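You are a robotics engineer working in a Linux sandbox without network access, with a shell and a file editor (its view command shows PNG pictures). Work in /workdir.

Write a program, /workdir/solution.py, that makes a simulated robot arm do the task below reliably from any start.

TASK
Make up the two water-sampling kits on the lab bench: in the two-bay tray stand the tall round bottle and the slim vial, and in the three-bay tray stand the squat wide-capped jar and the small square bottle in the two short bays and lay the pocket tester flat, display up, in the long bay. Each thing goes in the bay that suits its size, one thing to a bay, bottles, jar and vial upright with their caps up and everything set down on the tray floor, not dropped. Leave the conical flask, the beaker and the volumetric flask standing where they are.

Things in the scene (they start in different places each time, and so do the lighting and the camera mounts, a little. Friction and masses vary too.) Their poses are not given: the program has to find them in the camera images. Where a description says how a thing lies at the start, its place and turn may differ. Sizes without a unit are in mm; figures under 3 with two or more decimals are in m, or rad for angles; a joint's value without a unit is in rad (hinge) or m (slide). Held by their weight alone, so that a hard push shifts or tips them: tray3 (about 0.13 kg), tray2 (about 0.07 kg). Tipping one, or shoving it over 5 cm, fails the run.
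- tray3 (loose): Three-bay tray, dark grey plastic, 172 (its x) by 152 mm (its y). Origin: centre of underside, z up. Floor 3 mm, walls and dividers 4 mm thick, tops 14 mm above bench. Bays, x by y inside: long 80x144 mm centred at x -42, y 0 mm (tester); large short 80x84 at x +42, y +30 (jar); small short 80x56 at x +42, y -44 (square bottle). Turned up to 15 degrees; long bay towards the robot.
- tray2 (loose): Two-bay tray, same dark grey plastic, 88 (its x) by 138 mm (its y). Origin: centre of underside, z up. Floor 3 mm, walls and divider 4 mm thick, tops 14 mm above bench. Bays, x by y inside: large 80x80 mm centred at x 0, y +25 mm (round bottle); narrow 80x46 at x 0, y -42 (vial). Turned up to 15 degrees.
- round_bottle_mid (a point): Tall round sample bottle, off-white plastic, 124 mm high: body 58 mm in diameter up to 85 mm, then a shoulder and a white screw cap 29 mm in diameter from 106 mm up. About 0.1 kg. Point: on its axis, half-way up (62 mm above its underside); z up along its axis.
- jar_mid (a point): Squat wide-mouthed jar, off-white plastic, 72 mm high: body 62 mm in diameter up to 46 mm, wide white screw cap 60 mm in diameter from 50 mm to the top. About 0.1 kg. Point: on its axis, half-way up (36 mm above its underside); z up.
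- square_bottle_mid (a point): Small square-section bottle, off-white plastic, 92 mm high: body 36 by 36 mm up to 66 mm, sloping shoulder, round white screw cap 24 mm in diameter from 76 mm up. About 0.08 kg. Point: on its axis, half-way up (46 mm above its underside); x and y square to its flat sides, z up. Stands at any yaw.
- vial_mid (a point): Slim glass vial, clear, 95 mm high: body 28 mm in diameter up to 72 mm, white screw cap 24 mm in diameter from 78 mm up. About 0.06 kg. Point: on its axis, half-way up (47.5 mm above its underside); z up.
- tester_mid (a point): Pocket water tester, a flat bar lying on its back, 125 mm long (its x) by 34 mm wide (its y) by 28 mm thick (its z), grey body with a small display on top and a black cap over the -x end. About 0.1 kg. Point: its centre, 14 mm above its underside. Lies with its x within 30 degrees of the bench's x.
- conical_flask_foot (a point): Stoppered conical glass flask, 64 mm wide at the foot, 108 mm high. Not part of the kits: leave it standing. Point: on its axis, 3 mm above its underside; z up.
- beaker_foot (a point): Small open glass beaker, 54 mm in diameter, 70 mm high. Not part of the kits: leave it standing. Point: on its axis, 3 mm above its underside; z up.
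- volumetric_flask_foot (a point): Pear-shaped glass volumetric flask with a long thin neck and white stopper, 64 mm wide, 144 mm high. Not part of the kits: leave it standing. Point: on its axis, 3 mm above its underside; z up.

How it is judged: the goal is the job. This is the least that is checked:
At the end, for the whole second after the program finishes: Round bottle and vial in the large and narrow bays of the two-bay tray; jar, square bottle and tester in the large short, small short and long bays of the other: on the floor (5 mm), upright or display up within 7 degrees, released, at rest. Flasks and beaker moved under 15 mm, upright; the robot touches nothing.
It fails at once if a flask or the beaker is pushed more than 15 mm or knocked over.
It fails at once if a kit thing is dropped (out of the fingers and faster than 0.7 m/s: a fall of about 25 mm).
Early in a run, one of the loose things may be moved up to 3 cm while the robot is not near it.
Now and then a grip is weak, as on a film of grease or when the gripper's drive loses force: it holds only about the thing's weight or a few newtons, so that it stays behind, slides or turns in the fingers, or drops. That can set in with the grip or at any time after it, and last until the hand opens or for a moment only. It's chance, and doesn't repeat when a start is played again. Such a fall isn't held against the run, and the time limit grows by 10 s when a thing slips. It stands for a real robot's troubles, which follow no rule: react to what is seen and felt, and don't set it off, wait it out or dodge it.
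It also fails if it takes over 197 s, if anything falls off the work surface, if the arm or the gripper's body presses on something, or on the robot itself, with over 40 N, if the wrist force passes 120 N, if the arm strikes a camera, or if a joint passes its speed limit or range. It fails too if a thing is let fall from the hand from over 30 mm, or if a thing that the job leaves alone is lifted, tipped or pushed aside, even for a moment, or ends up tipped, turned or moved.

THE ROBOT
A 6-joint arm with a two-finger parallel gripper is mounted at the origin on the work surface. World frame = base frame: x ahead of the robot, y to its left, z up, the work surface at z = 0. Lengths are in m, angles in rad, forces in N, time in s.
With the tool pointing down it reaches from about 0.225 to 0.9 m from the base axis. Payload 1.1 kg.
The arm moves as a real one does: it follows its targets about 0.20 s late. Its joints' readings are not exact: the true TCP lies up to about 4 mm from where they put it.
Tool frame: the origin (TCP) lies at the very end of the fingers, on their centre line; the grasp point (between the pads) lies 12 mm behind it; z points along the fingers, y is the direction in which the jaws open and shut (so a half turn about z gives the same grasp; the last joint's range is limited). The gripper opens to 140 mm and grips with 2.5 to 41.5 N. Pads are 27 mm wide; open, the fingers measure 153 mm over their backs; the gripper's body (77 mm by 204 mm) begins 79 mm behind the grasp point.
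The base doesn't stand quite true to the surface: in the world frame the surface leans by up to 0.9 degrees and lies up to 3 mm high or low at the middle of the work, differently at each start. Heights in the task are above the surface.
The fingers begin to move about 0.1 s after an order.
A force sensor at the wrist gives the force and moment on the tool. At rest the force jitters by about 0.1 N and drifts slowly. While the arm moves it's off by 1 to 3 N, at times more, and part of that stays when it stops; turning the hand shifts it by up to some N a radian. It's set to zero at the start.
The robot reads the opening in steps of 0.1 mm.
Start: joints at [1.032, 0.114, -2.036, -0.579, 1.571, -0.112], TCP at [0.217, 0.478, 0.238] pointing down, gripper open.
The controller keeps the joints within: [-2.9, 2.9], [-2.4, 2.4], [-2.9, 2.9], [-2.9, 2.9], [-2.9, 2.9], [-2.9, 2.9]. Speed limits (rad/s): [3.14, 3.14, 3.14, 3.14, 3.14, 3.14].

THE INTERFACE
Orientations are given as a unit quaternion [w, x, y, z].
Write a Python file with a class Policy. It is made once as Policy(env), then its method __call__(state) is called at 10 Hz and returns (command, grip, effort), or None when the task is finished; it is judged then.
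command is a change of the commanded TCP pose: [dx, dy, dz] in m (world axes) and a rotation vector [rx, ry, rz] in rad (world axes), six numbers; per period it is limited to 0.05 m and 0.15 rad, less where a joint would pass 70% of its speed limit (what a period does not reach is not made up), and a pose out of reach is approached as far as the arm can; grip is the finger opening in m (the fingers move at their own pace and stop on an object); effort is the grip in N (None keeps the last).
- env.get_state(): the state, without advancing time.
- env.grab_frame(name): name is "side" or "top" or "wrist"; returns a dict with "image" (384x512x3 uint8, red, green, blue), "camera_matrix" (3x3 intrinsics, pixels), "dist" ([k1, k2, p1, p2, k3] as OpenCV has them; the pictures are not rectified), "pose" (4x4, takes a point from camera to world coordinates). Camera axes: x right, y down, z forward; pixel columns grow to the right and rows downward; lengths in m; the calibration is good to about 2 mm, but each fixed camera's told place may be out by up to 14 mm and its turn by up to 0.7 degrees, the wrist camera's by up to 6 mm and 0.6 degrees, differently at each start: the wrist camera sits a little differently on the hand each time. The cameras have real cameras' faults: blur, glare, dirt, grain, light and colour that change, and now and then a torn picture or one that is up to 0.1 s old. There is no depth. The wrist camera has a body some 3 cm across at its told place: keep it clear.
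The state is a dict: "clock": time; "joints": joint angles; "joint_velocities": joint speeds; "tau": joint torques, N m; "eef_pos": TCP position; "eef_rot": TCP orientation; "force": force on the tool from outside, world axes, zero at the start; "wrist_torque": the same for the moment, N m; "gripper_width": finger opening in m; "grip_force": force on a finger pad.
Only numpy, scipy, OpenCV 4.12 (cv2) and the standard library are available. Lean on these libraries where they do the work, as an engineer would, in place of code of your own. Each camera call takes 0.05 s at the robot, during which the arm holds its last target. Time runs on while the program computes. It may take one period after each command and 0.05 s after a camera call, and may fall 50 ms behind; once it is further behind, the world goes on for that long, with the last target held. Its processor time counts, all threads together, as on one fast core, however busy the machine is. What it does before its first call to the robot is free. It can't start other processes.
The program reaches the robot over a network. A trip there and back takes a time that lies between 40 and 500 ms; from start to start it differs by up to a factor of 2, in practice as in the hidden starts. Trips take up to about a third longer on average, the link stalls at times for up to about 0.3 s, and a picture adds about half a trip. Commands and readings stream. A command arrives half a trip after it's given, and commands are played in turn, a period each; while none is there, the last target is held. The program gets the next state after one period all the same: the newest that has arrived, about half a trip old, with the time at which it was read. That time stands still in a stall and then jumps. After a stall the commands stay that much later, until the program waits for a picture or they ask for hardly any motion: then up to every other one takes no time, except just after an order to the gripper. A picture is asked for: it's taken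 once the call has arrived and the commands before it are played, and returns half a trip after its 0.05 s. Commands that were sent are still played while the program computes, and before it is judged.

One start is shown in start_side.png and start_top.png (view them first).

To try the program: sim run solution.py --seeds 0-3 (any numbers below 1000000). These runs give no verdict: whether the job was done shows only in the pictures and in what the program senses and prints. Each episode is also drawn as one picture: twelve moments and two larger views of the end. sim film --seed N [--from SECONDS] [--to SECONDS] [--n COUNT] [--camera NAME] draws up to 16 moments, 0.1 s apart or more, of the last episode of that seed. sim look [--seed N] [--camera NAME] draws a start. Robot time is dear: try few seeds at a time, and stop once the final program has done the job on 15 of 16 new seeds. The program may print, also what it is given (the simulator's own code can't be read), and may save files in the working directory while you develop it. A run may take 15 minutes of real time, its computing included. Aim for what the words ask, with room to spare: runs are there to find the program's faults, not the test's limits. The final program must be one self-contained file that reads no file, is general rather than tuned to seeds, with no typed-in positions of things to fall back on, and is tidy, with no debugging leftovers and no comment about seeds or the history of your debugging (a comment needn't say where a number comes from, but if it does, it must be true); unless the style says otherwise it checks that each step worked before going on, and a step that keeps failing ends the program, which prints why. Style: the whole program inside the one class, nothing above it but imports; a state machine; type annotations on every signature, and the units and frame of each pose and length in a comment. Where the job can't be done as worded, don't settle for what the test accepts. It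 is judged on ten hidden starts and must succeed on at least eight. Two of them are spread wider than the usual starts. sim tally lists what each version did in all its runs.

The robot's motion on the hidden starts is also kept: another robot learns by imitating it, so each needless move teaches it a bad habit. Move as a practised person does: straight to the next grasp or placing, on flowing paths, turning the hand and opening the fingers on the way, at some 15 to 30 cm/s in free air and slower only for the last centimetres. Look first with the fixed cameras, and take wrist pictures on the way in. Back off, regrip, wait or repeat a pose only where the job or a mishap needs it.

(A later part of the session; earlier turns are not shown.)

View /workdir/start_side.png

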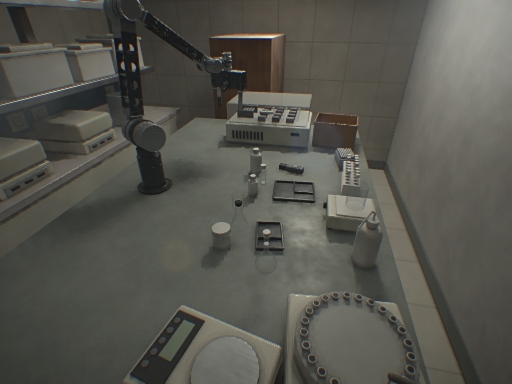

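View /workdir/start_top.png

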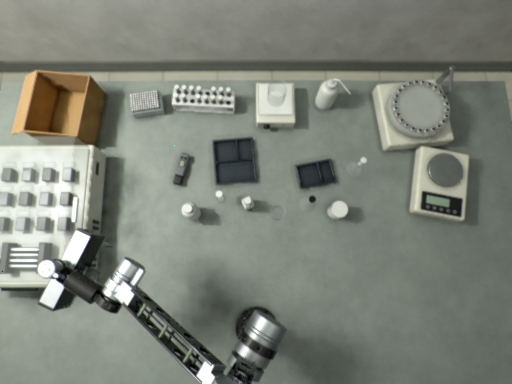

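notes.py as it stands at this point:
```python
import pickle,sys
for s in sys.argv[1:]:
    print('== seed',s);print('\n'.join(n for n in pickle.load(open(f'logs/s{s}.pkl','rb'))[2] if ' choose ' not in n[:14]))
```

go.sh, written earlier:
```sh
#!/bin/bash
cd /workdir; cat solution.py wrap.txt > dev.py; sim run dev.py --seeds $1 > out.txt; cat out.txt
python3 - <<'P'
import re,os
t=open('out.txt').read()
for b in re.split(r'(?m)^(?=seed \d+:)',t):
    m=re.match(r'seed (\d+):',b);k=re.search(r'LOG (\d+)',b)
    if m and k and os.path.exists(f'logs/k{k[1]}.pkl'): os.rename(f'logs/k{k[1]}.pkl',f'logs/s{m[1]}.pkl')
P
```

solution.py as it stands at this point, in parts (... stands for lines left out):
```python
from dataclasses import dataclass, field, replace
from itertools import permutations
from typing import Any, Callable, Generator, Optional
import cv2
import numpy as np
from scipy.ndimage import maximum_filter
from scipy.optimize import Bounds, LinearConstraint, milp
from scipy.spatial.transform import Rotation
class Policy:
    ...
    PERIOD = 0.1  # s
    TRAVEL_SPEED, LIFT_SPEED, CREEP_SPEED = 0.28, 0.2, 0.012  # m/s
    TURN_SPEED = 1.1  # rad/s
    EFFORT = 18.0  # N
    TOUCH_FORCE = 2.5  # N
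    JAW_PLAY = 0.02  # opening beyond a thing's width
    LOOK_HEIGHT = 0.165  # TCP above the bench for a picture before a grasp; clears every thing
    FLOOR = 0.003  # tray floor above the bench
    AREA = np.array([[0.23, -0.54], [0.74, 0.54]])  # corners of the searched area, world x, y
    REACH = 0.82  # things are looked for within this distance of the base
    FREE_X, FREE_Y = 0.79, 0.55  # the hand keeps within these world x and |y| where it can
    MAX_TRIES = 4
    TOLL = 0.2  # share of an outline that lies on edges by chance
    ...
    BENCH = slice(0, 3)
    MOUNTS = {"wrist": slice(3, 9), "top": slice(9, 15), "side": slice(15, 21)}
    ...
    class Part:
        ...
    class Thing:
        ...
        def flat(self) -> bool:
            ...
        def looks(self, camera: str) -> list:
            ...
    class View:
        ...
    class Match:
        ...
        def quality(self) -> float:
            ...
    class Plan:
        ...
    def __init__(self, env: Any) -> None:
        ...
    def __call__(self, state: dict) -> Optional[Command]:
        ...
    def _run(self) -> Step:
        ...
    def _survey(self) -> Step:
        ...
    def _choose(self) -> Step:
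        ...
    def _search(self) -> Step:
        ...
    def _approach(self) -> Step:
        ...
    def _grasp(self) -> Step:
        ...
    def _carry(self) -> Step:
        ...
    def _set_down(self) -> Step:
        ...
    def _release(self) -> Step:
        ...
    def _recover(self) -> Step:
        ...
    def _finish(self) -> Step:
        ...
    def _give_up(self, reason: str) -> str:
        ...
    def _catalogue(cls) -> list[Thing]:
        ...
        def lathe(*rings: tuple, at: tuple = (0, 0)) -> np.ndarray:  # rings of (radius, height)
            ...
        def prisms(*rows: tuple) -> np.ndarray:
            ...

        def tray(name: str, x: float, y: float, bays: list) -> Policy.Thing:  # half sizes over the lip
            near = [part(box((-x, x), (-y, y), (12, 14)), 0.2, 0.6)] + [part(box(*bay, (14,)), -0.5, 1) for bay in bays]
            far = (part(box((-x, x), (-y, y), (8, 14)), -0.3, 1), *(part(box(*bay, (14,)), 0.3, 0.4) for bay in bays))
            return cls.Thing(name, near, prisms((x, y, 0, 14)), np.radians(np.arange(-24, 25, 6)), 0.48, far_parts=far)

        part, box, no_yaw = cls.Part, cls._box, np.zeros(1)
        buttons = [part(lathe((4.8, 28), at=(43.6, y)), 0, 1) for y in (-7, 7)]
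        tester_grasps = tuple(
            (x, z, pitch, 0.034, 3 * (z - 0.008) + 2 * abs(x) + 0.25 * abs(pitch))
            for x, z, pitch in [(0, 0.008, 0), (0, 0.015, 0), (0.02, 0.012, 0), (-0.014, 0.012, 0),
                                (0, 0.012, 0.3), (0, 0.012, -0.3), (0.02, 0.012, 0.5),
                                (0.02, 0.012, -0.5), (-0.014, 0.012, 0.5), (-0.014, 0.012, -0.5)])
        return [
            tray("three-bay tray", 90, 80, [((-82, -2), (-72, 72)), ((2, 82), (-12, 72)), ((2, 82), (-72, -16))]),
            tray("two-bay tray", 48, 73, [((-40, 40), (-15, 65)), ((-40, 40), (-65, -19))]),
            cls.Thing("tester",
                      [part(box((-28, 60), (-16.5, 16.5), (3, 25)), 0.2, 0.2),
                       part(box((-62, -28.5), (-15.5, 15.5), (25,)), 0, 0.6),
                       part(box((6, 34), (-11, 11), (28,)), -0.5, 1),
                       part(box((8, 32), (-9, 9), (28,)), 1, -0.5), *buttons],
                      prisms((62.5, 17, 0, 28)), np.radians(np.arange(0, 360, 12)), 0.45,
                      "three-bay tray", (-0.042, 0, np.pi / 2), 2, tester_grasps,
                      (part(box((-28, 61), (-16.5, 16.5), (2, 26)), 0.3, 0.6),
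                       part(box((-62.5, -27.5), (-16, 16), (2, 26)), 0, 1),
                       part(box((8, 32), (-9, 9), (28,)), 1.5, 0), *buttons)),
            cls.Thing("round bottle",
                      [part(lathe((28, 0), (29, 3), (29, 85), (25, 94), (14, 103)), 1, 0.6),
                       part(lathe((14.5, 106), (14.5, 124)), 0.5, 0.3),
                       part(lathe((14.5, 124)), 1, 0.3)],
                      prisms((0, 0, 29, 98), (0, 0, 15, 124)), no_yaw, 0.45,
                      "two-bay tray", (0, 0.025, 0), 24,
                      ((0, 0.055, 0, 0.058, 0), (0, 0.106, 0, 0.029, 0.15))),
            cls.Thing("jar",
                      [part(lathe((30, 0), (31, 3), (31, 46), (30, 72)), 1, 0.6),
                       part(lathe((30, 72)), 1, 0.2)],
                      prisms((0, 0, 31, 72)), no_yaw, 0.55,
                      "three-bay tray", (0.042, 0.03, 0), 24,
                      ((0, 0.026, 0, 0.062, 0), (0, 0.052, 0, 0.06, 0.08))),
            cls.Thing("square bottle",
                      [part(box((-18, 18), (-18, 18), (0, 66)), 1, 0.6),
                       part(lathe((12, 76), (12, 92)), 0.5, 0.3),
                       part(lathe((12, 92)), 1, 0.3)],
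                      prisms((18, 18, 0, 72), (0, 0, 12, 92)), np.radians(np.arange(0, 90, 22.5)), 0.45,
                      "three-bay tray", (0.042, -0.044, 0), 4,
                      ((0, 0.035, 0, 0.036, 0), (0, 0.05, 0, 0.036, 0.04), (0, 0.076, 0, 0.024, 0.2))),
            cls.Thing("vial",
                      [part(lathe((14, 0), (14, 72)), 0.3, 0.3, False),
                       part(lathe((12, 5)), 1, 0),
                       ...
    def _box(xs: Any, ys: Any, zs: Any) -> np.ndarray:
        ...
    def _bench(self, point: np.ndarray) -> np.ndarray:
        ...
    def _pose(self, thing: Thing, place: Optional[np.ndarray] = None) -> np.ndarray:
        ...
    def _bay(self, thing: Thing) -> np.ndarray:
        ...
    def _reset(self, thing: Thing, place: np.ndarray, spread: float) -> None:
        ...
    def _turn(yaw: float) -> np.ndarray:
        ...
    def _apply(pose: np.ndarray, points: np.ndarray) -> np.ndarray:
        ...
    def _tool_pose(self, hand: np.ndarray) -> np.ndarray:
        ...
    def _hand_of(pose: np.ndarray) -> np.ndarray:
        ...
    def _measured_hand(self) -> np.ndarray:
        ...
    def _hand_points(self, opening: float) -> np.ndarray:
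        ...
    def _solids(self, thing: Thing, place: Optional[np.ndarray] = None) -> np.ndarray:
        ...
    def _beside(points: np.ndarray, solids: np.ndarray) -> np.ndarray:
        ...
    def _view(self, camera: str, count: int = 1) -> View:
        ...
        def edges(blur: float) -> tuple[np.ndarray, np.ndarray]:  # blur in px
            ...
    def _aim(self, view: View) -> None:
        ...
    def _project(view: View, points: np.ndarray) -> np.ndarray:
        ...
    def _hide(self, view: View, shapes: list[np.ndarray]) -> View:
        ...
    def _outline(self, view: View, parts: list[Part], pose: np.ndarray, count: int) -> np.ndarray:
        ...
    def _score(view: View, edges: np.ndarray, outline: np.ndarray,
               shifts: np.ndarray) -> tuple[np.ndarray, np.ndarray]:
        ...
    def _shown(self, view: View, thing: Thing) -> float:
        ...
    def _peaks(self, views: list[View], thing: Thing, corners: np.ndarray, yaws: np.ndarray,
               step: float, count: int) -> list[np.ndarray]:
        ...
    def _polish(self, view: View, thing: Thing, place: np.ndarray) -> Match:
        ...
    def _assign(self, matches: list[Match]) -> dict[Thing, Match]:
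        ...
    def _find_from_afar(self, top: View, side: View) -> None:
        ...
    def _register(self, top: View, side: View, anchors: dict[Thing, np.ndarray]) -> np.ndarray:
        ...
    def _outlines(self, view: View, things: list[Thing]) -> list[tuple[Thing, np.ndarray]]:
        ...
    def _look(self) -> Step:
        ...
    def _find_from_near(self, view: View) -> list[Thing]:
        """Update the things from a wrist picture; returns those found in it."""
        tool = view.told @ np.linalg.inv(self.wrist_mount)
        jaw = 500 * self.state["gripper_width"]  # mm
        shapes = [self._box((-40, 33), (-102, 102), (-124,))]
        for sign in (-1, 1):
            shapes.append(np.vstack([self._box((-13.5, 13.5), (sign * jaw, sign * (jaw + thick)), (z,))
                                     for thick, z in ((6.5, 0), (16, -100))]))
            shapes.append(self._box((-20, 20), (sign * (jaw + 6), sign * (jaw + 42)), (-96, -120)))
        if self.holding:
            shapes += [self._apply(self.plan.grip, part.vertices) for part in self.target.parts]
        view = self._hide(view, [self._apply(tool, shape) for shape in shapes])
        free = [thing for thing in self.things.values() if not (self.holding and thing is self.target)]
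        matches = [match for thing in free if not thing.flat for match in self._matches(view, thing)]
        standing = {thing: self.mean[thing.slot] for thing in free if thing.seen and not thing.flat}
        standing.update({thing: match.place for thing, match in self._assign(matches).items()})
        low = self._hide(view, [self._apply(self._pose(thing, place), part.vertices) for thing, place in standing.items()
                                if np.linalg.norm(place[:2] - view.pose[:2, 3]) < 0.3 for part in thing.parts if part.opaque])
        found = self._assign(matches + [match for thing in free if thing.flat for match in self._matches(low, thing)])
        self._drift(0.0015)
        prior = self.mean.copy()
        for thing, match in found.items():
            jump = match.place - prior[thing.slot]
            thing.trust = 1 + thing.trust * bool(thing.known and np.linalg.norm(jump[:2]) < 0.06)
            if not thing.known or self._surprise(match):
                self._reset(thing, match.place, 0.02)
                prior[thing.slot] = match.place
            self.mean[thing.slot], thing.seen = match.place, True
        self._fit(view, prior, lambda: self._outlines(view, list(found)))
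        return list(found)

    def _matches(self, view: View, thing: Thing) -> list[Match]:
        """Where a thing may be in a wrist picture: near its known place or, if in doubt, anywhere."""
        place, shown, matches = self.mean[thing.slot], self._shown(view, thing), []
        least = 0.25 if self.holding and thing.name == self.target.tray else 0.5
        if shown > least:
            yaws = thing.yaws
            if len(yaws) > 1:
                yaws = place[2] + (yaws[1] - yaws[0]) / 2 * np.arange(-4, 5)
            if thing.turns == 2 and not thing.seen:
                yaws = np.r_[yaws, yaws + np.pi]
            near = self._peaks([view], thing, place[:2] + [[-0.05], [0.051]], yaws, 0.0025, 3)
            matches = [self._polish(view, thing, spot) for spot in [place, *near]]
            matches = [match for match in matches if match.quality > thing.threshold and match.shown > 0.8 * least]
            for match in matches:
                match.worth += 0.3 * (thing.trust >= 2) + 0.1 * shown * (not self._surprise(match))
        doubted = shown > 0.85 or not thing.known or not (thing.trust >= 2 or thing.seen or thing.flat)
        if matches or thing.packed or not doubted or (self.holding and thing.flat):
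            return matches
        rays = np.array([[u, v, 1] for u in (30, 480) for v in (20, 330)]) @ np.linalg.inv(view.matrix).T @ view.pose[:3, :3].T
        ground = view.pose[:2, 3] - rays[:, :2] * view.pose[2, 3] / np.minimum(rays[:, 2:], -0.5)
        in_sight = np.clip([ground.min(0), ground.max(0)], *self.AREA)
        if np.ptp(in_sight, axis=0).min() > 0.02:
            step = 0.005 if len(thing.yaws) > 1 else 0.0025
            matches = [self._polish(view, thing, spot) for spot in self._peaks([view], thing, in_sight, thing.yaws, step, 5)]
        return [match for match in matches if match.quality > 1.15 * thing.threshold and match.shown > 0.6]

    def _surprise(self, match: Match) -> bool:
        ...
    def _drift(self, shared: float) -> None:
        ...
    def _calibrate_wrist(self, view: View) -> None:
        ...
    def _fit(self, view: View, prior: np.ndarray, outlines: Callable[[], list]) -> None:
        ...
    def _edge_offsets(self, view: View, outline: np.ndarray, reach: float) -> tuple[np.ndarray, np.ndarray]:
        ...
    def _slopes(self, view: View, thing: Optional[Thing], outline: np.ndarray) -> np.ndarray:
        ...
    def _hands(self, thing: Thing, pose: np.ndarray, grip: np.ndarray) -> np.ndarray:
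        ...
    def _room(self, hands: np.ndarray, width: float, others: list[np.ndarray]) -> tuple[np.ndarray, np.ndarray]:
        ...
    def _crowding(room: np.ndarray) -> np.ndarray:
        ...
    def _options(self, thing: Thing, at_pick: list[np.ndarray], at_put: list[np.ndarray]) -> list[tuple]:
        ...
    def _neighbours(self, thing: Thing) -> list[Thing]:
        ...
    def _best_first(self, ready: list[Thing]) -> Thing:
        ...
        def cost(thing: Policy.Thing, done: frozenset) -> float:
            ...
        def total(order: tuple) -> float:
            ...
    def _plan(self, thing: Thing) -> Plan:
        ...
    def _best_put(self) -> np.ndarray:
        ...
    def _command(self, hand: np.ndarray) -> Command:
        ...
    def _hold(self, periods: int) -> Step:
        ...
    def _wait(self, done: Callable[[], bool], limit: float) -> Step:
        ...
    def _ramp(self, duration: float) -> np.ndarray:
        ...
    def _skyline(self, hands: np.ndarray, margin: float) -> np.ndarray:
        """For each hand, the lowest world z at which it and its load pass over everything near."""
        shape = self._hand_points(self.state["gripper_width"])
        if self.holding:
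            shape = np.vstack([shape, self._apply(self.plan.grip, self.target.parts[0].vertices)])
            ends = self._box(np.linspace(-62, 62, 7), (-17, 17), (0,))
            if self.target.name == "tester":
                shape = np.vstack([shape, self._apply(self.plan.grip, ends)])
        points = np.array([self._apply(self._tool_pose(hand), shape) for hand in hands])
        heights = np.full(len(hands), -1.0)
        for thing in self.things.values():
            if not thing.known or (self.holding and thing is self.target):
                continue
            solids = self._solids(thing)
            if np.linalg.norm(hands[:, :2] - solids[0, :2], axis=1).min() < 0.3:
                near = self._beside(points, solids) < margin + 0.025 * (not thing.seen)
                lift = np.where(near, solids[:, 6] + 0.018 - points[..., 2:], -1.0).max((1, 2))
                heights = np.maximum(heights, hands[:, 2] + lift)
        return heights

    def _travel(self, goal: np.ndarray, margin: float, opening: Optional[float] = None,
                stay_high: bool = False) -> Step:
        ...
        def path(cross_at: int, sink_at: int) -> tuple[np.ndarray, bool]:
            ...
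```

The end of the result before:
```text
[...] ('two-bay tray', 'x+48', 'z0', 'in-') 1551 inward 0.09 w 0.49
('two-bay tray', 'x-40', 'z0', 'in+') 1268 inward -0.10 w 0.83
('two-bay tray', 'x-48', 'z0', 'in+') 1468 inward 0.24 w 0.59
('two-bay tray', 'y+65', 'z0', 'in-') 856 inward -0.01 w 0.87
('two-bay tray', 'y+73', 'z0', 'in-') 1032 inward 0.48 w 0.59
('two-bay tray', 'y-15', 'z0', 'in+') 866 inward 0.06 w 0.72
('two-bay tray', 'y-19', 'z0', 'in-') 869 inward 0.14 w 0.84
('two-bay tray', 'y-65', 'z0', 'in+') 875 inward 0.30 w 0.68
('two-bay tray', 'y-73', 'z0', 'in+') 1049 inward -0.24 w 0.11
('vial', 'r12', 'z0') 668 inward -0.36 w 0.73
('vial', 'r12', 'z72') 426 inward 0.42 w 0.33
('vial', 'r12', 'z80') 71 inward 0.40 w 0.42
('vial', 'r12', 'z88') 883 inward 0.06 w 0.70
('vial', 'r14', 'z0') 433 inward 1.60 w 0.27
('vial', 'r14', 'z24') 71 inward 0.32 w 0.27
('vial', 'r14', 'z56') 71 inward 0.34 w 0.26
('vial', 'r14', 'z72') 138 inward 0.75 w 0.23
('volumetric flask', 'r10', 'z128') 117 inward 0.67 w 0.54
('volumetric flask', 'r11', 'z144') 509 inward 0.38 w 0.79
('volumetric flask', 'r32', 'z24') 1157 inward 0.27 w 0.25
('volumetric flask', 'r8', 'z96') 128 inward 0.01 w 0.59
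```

```bash
cd /workdir; cat > ed.py <<'E'
s=open('solution.py').read()
def rep(a,b):
    global s
    assert s.count(a)>=1,a
    s=s.replace(a,b)
def between(a,b,new):
    global s
    i=s.index(a);j=s.index(b,i);s=s[:i]+new+s[j:]
def save(): open('solution.py','w').write(s)
E
python3 - <<'E'
from ed import *
rep("part(box((-62, -28.5), (-15.5, 15.5), (25,)), 0, 0.6)","part(box((-61.6, -27.3), (-15.5, 15.5), (25,)), 0, 0.6)")
rep("part(box((6, 34), (-11, 11), (28,)), -0.5, 1)","part(box((5.7, 34.3), (-11.1, 11.1), (28,)), -0.5, 1)")
rep("part(box((8, 32), (-9, 9), (28,)), 1, -0.5)","part(box((8.4, 31.6), (-8.3, 8.3), (28,)), 1, -0.5)")
rep("at=(43.6, y)","at=(43.2, y)")
rep("[part(box((-18, 18), (-18, 18), (0, 66)), 1, 0.6),","[part(np.vstack([box((-18, 18), (-16, 16), (1, 65)), box((-16, 16), (-18, 18), (1, 65))]), 1, 0.6),")
rep("part(lathe((12, 5)), 1, 0)","part(lathe((12.3, 5)), 1, 0)")
rep("doubted = shown > 0.85 or not thing.known or not (thing.trust >= 2 or thing.seen or thing.flat)","doubted = not thing.known or shown > 0.85 or (thing.trust < 2 and not thing.seen and (shown > 0.5 or not thing.flat))")
rep('''        free = [thing for thing in self.things.values() if not (self.holding and thing is self.target)]
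''','''        if self.holding:
            self.in_hand = self._find_in_hand(view, tool)
            view = self._hide(view, [self._apply(tool @ self.plan.grip, part.vertices) for part in self.target.parts])
        free = [thing for thing in self.things.values() if not (self.holding and thing is self.target)]
''')
rep('''        if self.holding:
            shapes += [self._apply(self.plan.grip, part.vertices) for part in self.target.parts]
''','')
rep('''    def _matches(self''','''    def _find_in_hand(self, view: View, tool: np.ndarray) -> tuple:
        """How the held thing lies between the pads: it may have slid, or swung about the jaw axis."""

        def best(grip: np.ndarray, swings: Any, xs: np.ndarray, zs: np.ndarray) -> tuple[float, float, np.ndarray]:
            shifts, tried = self._box(xs, (0,), zs), []  # xs and zs in mm, tool frame
            for swing in swings:
                swung, pivot = np.eye(4), np.array([0, 0, -0.012])
                swung[:3, :3] = Rotation.from_rotvec([0, swing, 0]).as_matrix()
                swung[:3, 3] = pivot - swung[:3, :3] @ pivot
                outline = self._outline(view, self.target.parts, tool @ swung @ grip, 120)
                evidence, shown = self._score(view, view.coarse, outline, shifts @ tool[:3, :3].T)
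                k = evidence.argmax()
                swung[:3, 3] += shifts[k]
                tried.append((evidence[k], self.TOLL + evidence[k] / max(shown[k], 0.25), swung @ grip, swing, shifts[k]))
            return max(tried, key=lambda entry: entry[0])

        same = best(self.plan.grip, (0,), np.linspace(-3, 3, 7), np.linspace(-2, 2, 3))
        other = best(self.plan.grip, np.radians(np.arange(-45, 46, 5)), np.arange(-16, 17, 1.5), np.arange(-4, 45, 3))
        return same, other

    def _matches(self''')
save()
s=open('wrap.txt').read()
s=s.replace("        return found\n","        if self.holding and hasattr(self,'in_hand'): self.notes.append('        look   in hand '+' | '.join('%.2f %.2f %.0f %s'%(a[0],a[1],a[3]*57.3,np.round(a[4]*1e3,1)) for a in self.in_hand))\n        return found\n")
open('wrap.txt','w').write(s)
E
./go.sh 3-8; python3 notes.py 3 4 5 6 7 8 | grep -v -e ' -> release' -e ' -> carry' -e '-> set_down' -e 'release.*choose'
```

```text
seed 3: ran (48.64 s, 3.81 s of it while the program computed)
  peaks (forces smoothed over 0.04 s; joint_speed as a share of its limit): {'wrist_N': 18.38, 'joint_speed': 0.43}
  printed:
    Both kits are made up.
    LOG 86275784 sur app gra car set rel app gra car set rel app gra car set rel app gra car set rel app gra car set rel fin
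seed 4: ran (48.94 s, 3.66 s of it while the program computed)
  peaks (forces smoothed over 0.04 s; joint_speed as a share of its limit): {'wrist_N': 11.39, 'joint_speed': 0.36}
  printed:
    Both kits are made up.
    LOG 81143367 sur app gra car set rel app gra car set rel app gra car set rel app gra car set rel app gra car set rel fin
seed 5: ran (46.39 s, 4.53 s of it while the program computed)
  peaks (forces smoothed over 0.04 s; joint_speed as a share of its limit): {'wrist_N': 17.64, 'joint_speed': 0.34}
  printed:
    Both kits are made up.
    LOG 108207330 sur app gra car set rel app gra car set rel app gra car set rel app gra car set rel app gra car set rel fin
seed 6: ran (48.53 s, 3.57 s of it while the program computed)
  peaks (forces smoothed over 0.04 s; joint_speed as a share of its limit): {'wrist_N': 11.19, 'joint_speed': 0.43}
  printed:
    Both kits are made up.
    LOG 92084188 sur app gra car set rel app gra car set rel app gra car set rel app gra car set rel app gra car set rel fin
seed 7: ran (47.56 s, 3.41 s of it while the program computed)
  peaks (forces smoothed over 0.04 s; joint_speed as a share of its limit): {'wrist_N': 17.58, 'joint_speed': 0.47}
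  printed:
    Both kits are made up.
    LOG 89986678 sur app gra car set rel app gra car set rel app gra car set rel app gra car set rel app gra car set rel fin
seed 8: ran (50.88 s, 3.19 s of it while the program computed)
  peaks (forces smoothed over 0.04 s; joint_speed as a share of its limit): {'wrist_N': 15.79, 'joint_speed': 0.27}
  printed:
    Both kits are made up.
    LOG 79580731 sur app gra car set rel app gra car set rel app gra car set rel app gra car set rel app gra car set rel fin
seed 3 drawn, picture: /workdir/pics/film_44_3.png
seed 4 drawn, picture: /workdir/pics/film_44_4.png
seed 5 drawn, picture: /workdir/pics/film_44_5.png
seed 6 drawn, picture: /workdir/pics/film_44_6.png
seed 7 drawn, picture: /workdir/pics/film_44_7.png
seed 8 drawn, picture: /workdir/pics/film_44_8.png
6 run
== seed 3
  0.0 survey None -> choose
        look 0.08s bench [ -1.7   2.3 -10.6] beak 0.68  | test* 0.84 [-5 -5 -1]
  3.4 approach tester -> grasp pick [ 0.498  0.367  0.002  1.577 -0.   ] put [ 0.453 -0.174  0.011  1.613 -0.   ] w 0.034 clr 0.039
        look 0.09s bench [-3.9  2.2 -4.8] beak 0.21  | thre* 0.61 [-2 10 -1]
        look   in hand 0.65 0.92 0 [ 0.  0. -2.] | 0.64 0.92 0 [ 0.5  0.  -4. ]
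        look 0.07s bench [-4.   2.8 -4.8] beak 0.25  | test* 0.75 [2 0 0]
        look 0.07s bench [-3.6 -7.3 -4.6] vial* 0.70 [-2  4  0] | coni* 0.78 [2 4 0] | volu* 0.48 [-1 -1  0] | beak 0.26 
 12.9 approach vial -> grasp pick [ 0.372 -0.347  0.041  0.784 -0.   ] put [ 0.652  0.048  0.04   0.618 -0.   ] w 0.028 clr 0.033
        look 0.12s bench [-1.5  3.5 -1.1] squa* 0.67 [-5 -4  2] | beak 0.23  | two-* 0.70 [-2  0 -1]
        look   in hand 0.23 0.50 0 [0. 0. 2.] | 0.28 0.50 -20 [ 3.5  0.  44. ]
        look 0.07s bench [-0.7  4.4 -0.8] vial* 0.59 [ 1 -1  0] | beak 0.40  | two-* 0.76 [3 0 1]
        look 0.11s bench [-2.6  5.5 -1.6] roun* 0.74 [-24  -6   1] | squa* 0.76 [-3 -2  7] | beak 0.72  | two-* 0.83 [-3 -2  0]
 20.8 approach round bottle -> grasp pick [ 0.496  0.19   0.052  0.55  -0.   ] put [ 0.66   0.112  0.056  0.629 -0.   ] w 0.058 clr 0.021
        look 0.07s bench [-2.6  5.6 -1.7] beak 0.47  | two-* 0.73 [1 1 0]
        look   in hand 0.36 0.64 0 [0. 0. 2.] | 0.34 0.61 0 [-1.  0.  2.]
        look 0.04s bench [-1.6  6.1 -1.7] roun* 0.63 [2 0 1] | beak 0.30 
        look 0.05s bench [-2.5  9.5 -3.3] jar* 0.89 [-4 -6  0] | beak 0.24 
 28.7 approach jar -> grasp pick [ 0.383  0.227  0.022  0.523 -0.   ] put [ 0.533 -0.133  0.027  0.554 -0.   ] w 0.062 clr 0.029
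        look 0.08s bench [-3.4  9.6 -1.7] beak* 0.35 [438 -33   0] | thre* 0.83 [-2  3  0]
        look   in hand 0.33 0.70 0 [1. 0. 0.] | 0.39 0.66 -15 [-2.5  0.  41. ]
        look 0.02s bench [-3.6  9.5 -1.8] jar* 0.88 [2 0 1]
        look 0.06s bench [-4.2  9.3 -2.5] roun* 0.83 [ 0 -1  0] | squa* 0.76 [ 1 -1 -4] | vial* 0.86 [ 1 -1  0] | two-* 0.85 [ 1 -1  0]
 37.4 approach square bottle -> grasp pick [ 0.555  0.092  0.031  0.722 -0.   ] put [ 0.535 -0.205  0.035  1.603 -0.   ] w 0.036 clr 0.020
        look 0.08s bench [-4.3  9.6 -2.4] jar* 0.91 [1 0 0] | thre* 0.86 [2 0 0] | test* 0.74 [1 1 1]
        look   in hand 0.27 0.62 0 [ 2.  0. -2.] | 0.25 0.59 0 [ 2.  0. -1.]
        look 0.12s bench [-3.8  6.9 -1.6] jar* 0.80 [0 0 0] | squa* 0.61 [ 1  0 -1] | thre* 0.83 [0 0 0] | test* 0.70 [0 0 0]
        look 0.09s bench [-4.1  6.6 -1.4] jar* 0.90 [0 0 0] | squa* 0.73 [0 0 0] | thre* 0.85 [0 0 0] | test* 0.77 [0 0 0]
 45.6 finish square bottle -> done
== seed 4
  0.0 survey None -> choose
        look 0.16s bench [-0.7 -6.7 -1.8] jar* 0.87 [-2 -3  0] | squa* 0.71 [-3 -4  6] | vial* 0.77 [-1 -3  0] | beak 0.28  | two-* 0.77 [2 3 0] | test* 0.79 [ 0 -2  1]
  2.9 approach square bottle -> grasp pick [ 0.457 -0.05   0.05   0.726 -0.   ] put [ 0.729  0.101  0.05  -0.209 -0.   ] w 0.036 clr 0.043
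        look 0.06s bench [-0.2 -5.2 -0.5] beak 0.00  | thre* 0.72 [ 2  5 -1]
        look   in hand 0.28 0.59 0 [-3.  0.  2.] | 0.28 0.59 0 [-2.5  0.   2. ]
        look 0.08s bench [ 0.7 -9.9  4. ] squa* 0.52 [1 0 0] | beak 0.26  | thre* 0.65 [ 0 -1  0]
        look 0.11s bench [ 1.2 -8.5  1.1] jar* 0.90 [1 2 0] | vial* 0.76 [0 2 0] | beak 0.26  | two-* 0.85 [-9 17  0] | test* 0.83 [ 1  3 -1]
 11.7 approach vial -> grasp pick [ 0.48  -0.151  0.043 -0.266 -0.   ] put [ 0.604 -0.048  0.045 -0.171 -0.   ] w 0.028 clr 0.030
        look 0.08s bench [ 0.7 -8.6  1.2] beak 0.00  | two-* 0.73 [-2 -1  0]
        look   in hand 0.25 0.52 0 [-2.  0.  2.] | 0.32 0.56 -15 [ 2.  0. 44.]
        look 0.06s bench [ 1.9 -7.9  0.5] vial* 0.51 [1 0 0] | beak 0.26  | two-* 0.61 [ 1 -1  0]
        look 0.07s bench [ 1.8 -7.9  0.4] roun* 0.70 [0 0 1] | beak 0.29  | test* 0.86 [2 3 1]
 19.2 approach round bottle -> grasp pick [ 0.528 -0.35   0.056  0.014 -0.   ] put [ 0.615  0.018  0.059  0.627 -0.   ] w 0.058 clr 0.019
        look 0.08s bench [ 1.6 -7.7  0.1] beak 0.43  | two-* 0.77 [-1 -2  0]
        look   in hand 0.31 0.66 0 [-1.  0.  2.] | 0.31 0.66 0 [-1.  0.  2.]
        look 0.05s bench [ 1.7 -7.5 -0.1] roun* 0.67 [ 0 -1  0] | beak 0.27 
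        look 0.12s bench [ 2.  -7.6  0.3] vial* 0.85 [1 1 0] | beak 0.33  | two-* 0.69 [1 2 0] | test* 0.86 [0 0 0]
 27.9 approach tester -> grasp pick [ 0.518 -0.246  0.017 -0.343 -0.   ] put [ 0.66   0.167  0.019  1.354 -0.   ] w 0.034 clr 0.015
        look 0.06s bench [ 0.8 -7.8 -0.9] beak 0.26  | thre* 0.86 [-1 -2  0]
        look   in hand 0.60 0.89 0 [-2.  0.  2.] | 0.58 0.87 0 [-1.  0. -1.]
        look 0.11s bench [ 1.3 -8.  -0.8] beak 0.38  | thre* 0.91 [0 0 0] | test* 0.87 [ 1 -1  0]
        look 0.05s bench [ 1.2 -7.7 -0.8] jar* 0.82 [1 0 0] | beak 0.22 
 36.8 approach jar -> grasp pick [ 0.404 -0.136  0.028  0.796 -0.   ] put [ 0.747  0.176  0.028  0.829 -0.   ] w 0.062 clr 0.017
        look 0.07s bench [ 0.4 -8.2 -0.8] beak 0.26  | thre* 0.79 [0 1 0]
        look   in hand 0.25 0.67 0 [-1.  0.  2.] | 0.42 0.67 -10 [-2.5  0.  44. ]
        look 0.04s bench [ 0.7 -7.9 -0.9] jar* 0.81 [ 0 -1  0] | beak 0.27 
        look 0.09s bench [ 0.4 -7.9 -0.9] jar* 0.86 [1 1 0] | squa* 0.63 [ 1 -1 -1] | beak 0.19  | thre* 0.73 [0 0 0]
 46.1 finish jar -> done
== seed 5
  0.0 survey None -> choose
        look 0.11s bench [ 0.6  4.5 12.8] roun* 0.76 [-2  1  0] | coni* 0.63 [-2  5  0] | volu 0.42  | beak 0.31 
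  2.9 approach round bottle -> grasp pick [ 0.371  0.245  0.058  1.04  -0.   ] put [ 0.601  0.207  0.062  1.058 -0.   ] w 0.058 clr 0.057
        look 0.14s bench [-0.2  0.8 12.4] volu 0.27  | beak 0.18  | two-* 0.73 [1 7 1]
        look   in hand 0.36 0.71 0 [0. 0. 2.] | 0.35 0.69 0 [0.5 0.  2. ]
        look 0.14s bench [-1.3  0.1 12.3] roun* 0.69 [ 0 -1  0] | volu 0.35  | beak 0.00  | two-* 0.64 [ 1 -1  0]
        look 0.16s bench [-2.7  2.2 16.5] jar* 0.90 [ 16 -14   0] | squa* 0.83 [-4 -5  4] | volu 0.37  | beak 0.34 
 10.1 approach jar -> grasp pick [ 0.472  0.044  0.024 -0.263 -0.   ] put [ 0.566 -0.142  0.024 -0.367 -0.   ] w 0.062 clr 0.023
        look 0.14s bench [-2.1  2.1 14.4] volu 0.20  | beak 0.21  | thre* 0.77 [ 2  9 -1]
        look   in hand 0.36 0.83 0 [-1.  0.  2.] | 0.39 0.63 -10 [-2.5  0.  44. ]
        look 0.10s bench [-2.4  1.1 14.9] jar* 0.72 [1 0 1] | volu 0.40  | beak 0.23 
        look 0.18s bench [-2.8  2.2 14.4] jar* 0.93 [-1 -1  0] | squa* 0.73 [0 2 1] | volu 0.32  | beak 0.24  | thre* 0.78 [-1 -1  0] | two-* 0.80 [0 2 0]
 18.6 approach square bottle -> grasp pick [ 0.514 -0.02   0.032 -0.074 -0.   ] put [ 0.559 -0.208  0.032 -1.686 -0.   ] w 0.036 clr 0.023
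        look 0.11s bench [-1.9  2.3 14.6] vial* 0.70 [-1  1  0] | volu 0.37  | beak 0.24  | thre* 0.75 [2 2 0]
        look   in hand 0.26 0.61 0 [-1.  0.  2.] | 0.30 0.64 0 [-4.  0.  8.]
        look 0.10s bench [-3.4 -0.6 16.1] squa* 0.57 [2 0 0] | volu 0.29  | beak 0.26 
        look 0.11s bench [-3.1 -1.3 16.2] vial* 0.74 [-1  3  0] | volu 0.29  | beak 0.34  | test* 0.87 [4 0 1]
 26.7 approach tester -> grasp pick [ 0.604 -0.364  0.006 -1.534 -0.   ] put [ 0.482 -0.15   0.012 -1.681 -0.   ] w 0.034 clr 0.015
        look 0.15s bench [-2.1 -2.6 17.4] jar* 0.80 [ 2 -2  0] | squa* 0.69 [ 0 -3  1] | volu 0.31  | beak 0.32  | thre* 0.69 [ 1 -3  0]
        look   in hand 0.57 0.85 0 [1. 0. 2.] | 0.58 0.86 0 [ 2.  0. -1.]
        look 0.14s bench [-1.8 -4.4 18.2] squa* 0.51 [ 1 -1  1] | volu 0.24  | beak 0.43  | test* 0.82 [ 1 -2  0]
        look 0.11s bench [-1.8 -5.3 18.1] squa* 0.74 [ 1  3 -4] | vial* 0.76 [1 0 0] | volu 0.37  | beak* 0.72 [ 387 -355   -1]
 34.8 approach vial -> grasp pick [ 0.436 -0.294  0.051 -1.576 -0.   ] put [ 0.591  0.151  0.061 -1.549 -0.   ] w 0.028 clr 0.016
        look 0.08s bench [-2.1 -5.6 17.7] volu 0.59  | two-* 0.79 [-5 -1  0]
        look   in hand 0.34 0.62 0 [0. 0. 2.] | 0.39 0.60 -15 [ 5.  0. 44.]
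        look 0.05s bench [-3.1 -5.7 17.2] vial* 0.66 [2 0 0] | volu 0.29 
        look 0.08s bench [-3.2 -5.7 17.3] roun* 0.71 [-2  0  0] | vial* 0.81 [-1  0  0] | volu 0.55  | two-* 0.75 [0 0 0]
 43.7 finish vial -> done
== seed 6
  0.0 survey None -> choose
        look 0.08s bench [ 1.4 -7.4 -0.8] roun* 0.62 [ -1 -10  -1] | squa* 0.67 [-5 -9  1] | beak 0.27 
  3.2 approach round bottle -> grasp pick [ 0.36   0.232  0.057  1.03  -0.   ] put [ 0.666 -0.066  0.058  0.984 -0.   ] w 0.058 clr 0.024
        look 0.08s bench [ -0.1 -11.8   2.3] beak 0.00  | two-* 0.61 [-3  4 -2]
        look   in hand 0.19 0.44 0 [1. 0. 2.] | 0.26 0.51 0 [-2.5  0.  11. ]
        look 0.04s bench [ -0.1 -11.8   2.3] roun 0.44  | beak 0.17 
        look 0.06s bench [  0.3 -13.4   0.3] vial* 0.63 [1 6 0] | beak* 0.50 [ 458 -219   -2]
 11.1 approach vial -> grasp pick [ 0.387 -0.306  0.044  1.049 -0.   ] put [ 0.658 -0.128  0.043  1.476 -0.   ] w 0.028 clr 0.015
        look 0.05s bench [  1.3 -13.8  -1.1] roun* 0.80 [ 2 -1  0] | beak* 0.33 [-1  1  0] | two-* 0.65 [2 0 0]
        look   in hand 0.17 0.42 0 [-2.  0.  2.] | 0.17 0.40 -20 [ 2.  0. 44.]
        look 0.05s bench [  2.  -13.   -0.2] roun* 0.64 [0 0 0] | vial* 0.54 [ 1 -2  0] | two-* 0.61 [-1 -1  0]
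        look 0.11s bench [  1.7 -11.6   1.2] jar* 0.81 [ 1  0 -1] | squa 0.43  | coni* 0.72 [-1  2  0] | beak* 0.42 [-2  0  0]
 20.5 approach jar -> grasp pick [ 0.438 -0.042  0.028  0.514 -0.   ] put [ 0.709  0.135  0.028  0.461 -0.   ] w 0.062 clr 0.019
        look 0.04s bench [  2.2 -11.1   2.5] thre* 0.58 [-1  0  0]
        look   in hand 0.36 0.73 0 [-1.  0.  2.] | 0.36 0.73 0 [-1.  0.  2.]
        look 0.02s bench [  1.3 -11.8   1.7] jar* 0.56 [  0   0 -26]
        look 0.05s bench [  1.1 -11.3   1.3] test* 0.83 [ 1 -1  2]
 29.1 approach tester -> grasp pick [ 0.561  0.3    0.009  0.159 -0.   ] put [ 0.623  0.111  0.011  1.503 -0.   ] w 0.034 clr 0.017
        look 0.05s bench [  1.2 -10.8   1.5] jar* 0.71 [1 0 0] | thre* 0.67 [ 1 -1  0]
        look   in hand 0.62 0.84 0 [0. 0. 2.] | 0.58 0.81 0 [ 0.5  0.  -1. ]
        look 0.09s bench [  2.1 -10.6   1.1] jar* 0.70 [0 0 0] | thre* 0.66 [0 0 0] | test* 0.74 [1 0 0]
        look 0.06s bench [ 1.7 -9.9  0.8] squa* 0.61 [0 3 1] | test* 0.82 [0 0 0]
 36.9 approach square bottle -> grasp pick [ 0.426  0.165  0.037  0.979 -0.   ] put [ 0.704  0.06   0.038  1.501 -0.   ] w 0.036 clr 0.019
        look 0.08s bench [ 1.8 -9.9  0.8] jar* 0.88 [1 1 0] | thre* 0.62 [1 1 0] | test* 0.68 [0 2 0]
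        look   in hand 0.27 0.60 0 [-2.  0.  2.] | 0.29 0.61 0 [-4.  0.  5.]
        look 0.12s bench [  2.  -12.3   0.6] jar* 0.73 [ 0 -1  0] | squa* 0.60 [ 1 -2  1] | thre* 0.64 [0 0 0] | test* 0.65 [0 0 0]
        look 0.09s bench [  1.9 -12.3   0.7] jar* 0.90 [0 1 0] | squa* 0.71 [1 1 0] | thre* 0.69 [1 1 0] | test* 0.72 [1 1 0]
 45.5 finish square bottle -> done
== seed 7
  0.0 survey None -> choose
        look 0.06s bench [ 1.2  3.7 10.4] roun* 0.77 [ 2 -6  0] | coni* 0.71 [ 1 -4  0] | beak 0.27 
  2.9 approach round bottle -> grasp pick [ 0.344  0.255  0.058  1.046 -0.   ] put [ 0.651  0.205  0.062  0.932 -0.   ] w 0.058 clr 0.043
        look 0.07s bench [ 0.8  2.  10.3] beak 0.00  | two-* 0.74 [-4  3  1]
        look   in hand 0.35 0.63 0 [0. 0. 2.] | 0.34 0.58 5 [-7.  0. 23.]
        look 0.05s bench [ 0.9  3.1 10. ] roun* 0.66 [1 0 0] | beak 0.00 
        look 0.12s bench [-0.2  4.9 13. ] squa* 0.72 [-5  0  2] | beak* 0.61 [490 -49  -2] | thre* 0.80 [-5  2  0]
 10.1 approach square bottle -> grasp pick [ 0.435 -0.001  0.035 -0.99  -0.   ] put [ 0.554 -0.238  0.035 -0.145 -0.   ] w 0.036 clr 0.033
        look 0.04s bench [ 1.   4.6 11.2] jar* 0.86 [-4  2  0] | thre* 0.75 [2 3 0]
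        look   in hand 0.29 0.62 0 [-2.  0.  2.] | 0.30 0.63 0 [-4.  0.  5.]
        look 0.07s bench [ 1.5  3.4 11.7] squa* 0.50 [-1  0  1] | thre* 0.68 [1 0 0]
        look 0.11s bench [ 1.   2.8 13.4] jar* 0.84 [0 2 0] | squa* 0.79 [1 1 0] | vial* 0.79 [-2  3  0] | thre* 0.75 [-1  2  0] | test* 0.81 [20 10  0]
 19.3 approach jar -> grasp pick [ 0.497 -0.344  0.022 -1.039 -0.   ] put [ 0.566 -0.16   0.028 -1.186 -0.   ] w 0.062 clr 0.020
        look 0.06s bench [ 1.3  2.1 14. ] squa* 0.67 [ 0 -1  0] | thre* 0.76 [ 0 -1  0]
        look   in hand 0.47 0.90 0 [1. 0. 2.] | 0.48 0.89 0 [-1.  0.  5.]
        look 0.06s bench [ 0.2  0.7 14.9] jar* 0.77 [ 2 -1  1] | squa* 0.54 [ 0 -1  0]
        look 0.08s bench [ 0.4  0.3 14.9] squa* 0.79 [0 1 0] | thre* 0.66 [1 0 0] | test* 0.88 [0 0 0]
 27.4 approach tester -> grasp pick [ 0.555 -0.411  0.009 -0.205 -0.   ] put [ 0.48  -0.179  0.016 -1.712 -0.   ] w 0.034 clr 0.015
        look 0.09s bench [ 0.3 -0.2 15.3] jar* 0.83 [ 1 -1  0] | squa* 0.65 [ 1 -1  1] | thre* 0.81 [0 0 0]
        look   in hand -0.01 0.19 0 [-3.  0. -2.] | 0.03 0.23 35 [ 9.5  0.  -1. ]
        look 0.11s bench [ 1.  -0.5 15.5] squa* 0.52 [ 2 -1  1] | thre* 0.71 [ 1 -1  0] | test* 0.64 [ 7 39  0]
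        look 0.07s bench [ 0.4 -0.2 15.8] jar 0.53  | squa* 0.73 [-1  2 -6] | vial* 0.76 [-1  2  0] | thre* 0.81 [0 2 0]
 35.6 approach vial -> grasp pick [ 0.409 -0.295  0.038 -1.567 -0.   ] put [ 0.66   0.145  0.048 -1.414 -0.   ] w 0.028 clr 0.014
        look 0.04s bench [ 0.2 -0.4 15.5] two-* 0.83 [-3  0  0]
        look   in hand 0.37 0.67 0 [0. 0. 2.] | 0.38 0.60 -20 [ 3.5  0.  41. ]
        look 0.02s bench [-0.3 -0.7 15.3] vial* 0.66 [4 0 0]
        look 0.04s bench [-0.4 -0.7 15.2] roun* 0.70 [-2  0  0] | vial* 0.82 [-2  0  0] | two-* 0.85 [-1  0  0]
 44.8 finish vial -> done
== seed 8
  0.0 survey None -> choose
        look 0.06s bench [-1.  -4.6 -6.4] roun* 0.73 [-5 -2  0] | coni* 0.73 [-5  3  0] | beak 0.45 
  3.1 approach round bottle -> grasp pick [ 0.352  0.32   0.053  1.053 -0.   ] put [ 0.524 -0.065  0.057  0.984 -0.   ] w 0.058 clr 0.038
        look 0.09s bench [-2.4 -6.3 -3.3] beak 0.37  | two-* 0.67 [17 13 -1]
        look   in hand 0.43 0.72 0 [0. 0. 0.] | 0.43 0.72 0 [ 0.5  0.  -1. ]
        look 0.06s bench [-2.  -5.4 -4.2] roun* 0.68 [ 0 -1  0] | beak 0.20 
        look 0.07s bench [-2.2 -0.2 -0.3] jar* 0.78 [ 1 10  0] | squa* 0.69 [ 0 10 -6] | beak* 0.44 [426 -76  -5]
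 11.1 approach square bottle -> grasp pick [ 0.353 -0.242  0.048 -0.336 -0.   ] put [ 0.735  0.159  0.051  0.147 -0.   ] w 0.036 clr 0.049
        look 0.04s bench [-2.1 -0.8 -0.3] thre* 0.69 [-2  2 -1]
        look   in hand 0.33 0.65 0 [-2.  0.  2.] | 0.32 0.65 0 [-4.  0.  5.]
        look 0.07s bench [-1.9 -2.6  0.2] squa* 0.47 [ 0  0 -1] | thre* 0.63 [0 0 0]
        look 0.06s bench [-2.2 -2.   0.6] jar* 0.86 [0 1 0] | test* 0.90 [ 0  5 -1]
 20.4 approach tester -> grasp pick [ 0.615 -0.352  0.012  0.94  -0.   ] put [ 0.643  0.193  0.016  1.705 -0.   ] w 0.034 clr 0.014
        look 0.06s bench [-2.2 -3.3  0.9] vial* 0.62 [-2 -5  0] | thre* 0.86 [ 0 -2  0]
        look   in hand -0.05 0.14 0 [-3.  0. -2.] | 0.06 0.26 35 [-2.5  0.  11. ]
        look 0.08s bench [-1.9 -2.9  0.9] thre* 0.78 [0 0 0] | test* 0.74 [  7 -42   0]
        look 0.08s bench [-1.7 -5.1  1.7] vial* 0.77 [1 1 0] | coni* 0.84 [0 2 0] | thre* 0.82 [0 0 0] | test* 0.55 [0 1 0]
 30.3 approach vial -> grasp pick [ 0.513  0.176  0.04   1.565 -0.   ] put [ 0.538 -0.117  0.043  1.501 -0.   ] w 0.028 clr 0.014
        look 0.06s bench [-1.2 -6.1  1.8] roun* 0.83 [2 0 0] | beak* 0.63 [-1 -1  1] | two-* 0.86 [1 0 0]
        look   in hand 0.45 0.77 0 [-2.  0.  2.] | 0.44 0.75 0 [-4.  0.  5.]
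        look 0.05s bench [-0.3 -5.8  1.7] roun* 0.61 [-1 -1  0] | vial* 0.65 [ 1 -2  0] | beak* 0.38 [-1 -1 -1] | two-* 0.80 [-1 -1  0]
        look 0.01s bench [-0.6 -5.8  1.9] jar* 0.82 [2 1 0]
 38.4 approach jar -> grasp pick [ 0.427 -0.317  0.025  1.31  -0.   ] put [ 0.723  0.232  0.027  1.182 -0.   ] w 0.062 clr 0.024
        look 0.04s bench [-1.5 -6.3  1.5] thre* 0.67 [-1  1  0]
        look   in hand 0.30 0.64 0 [-2.  0.  2.] | 0.33 0.63 -15 [ 2.  0. 17.]
        look 0.02s bench [-2.1 -6.6  1.4] jar* 0.87 [ 0 -1  0]
        look 0.09s bench [-2.4 -6.6  1.5] jar* 0.86 [0 1 0] | squa* 0.63 [ 1  0 -1] | thre* 0.72 [0 0 0] | test* 0.57 [-1  0  0]
 48.0 finish jar -> done
```

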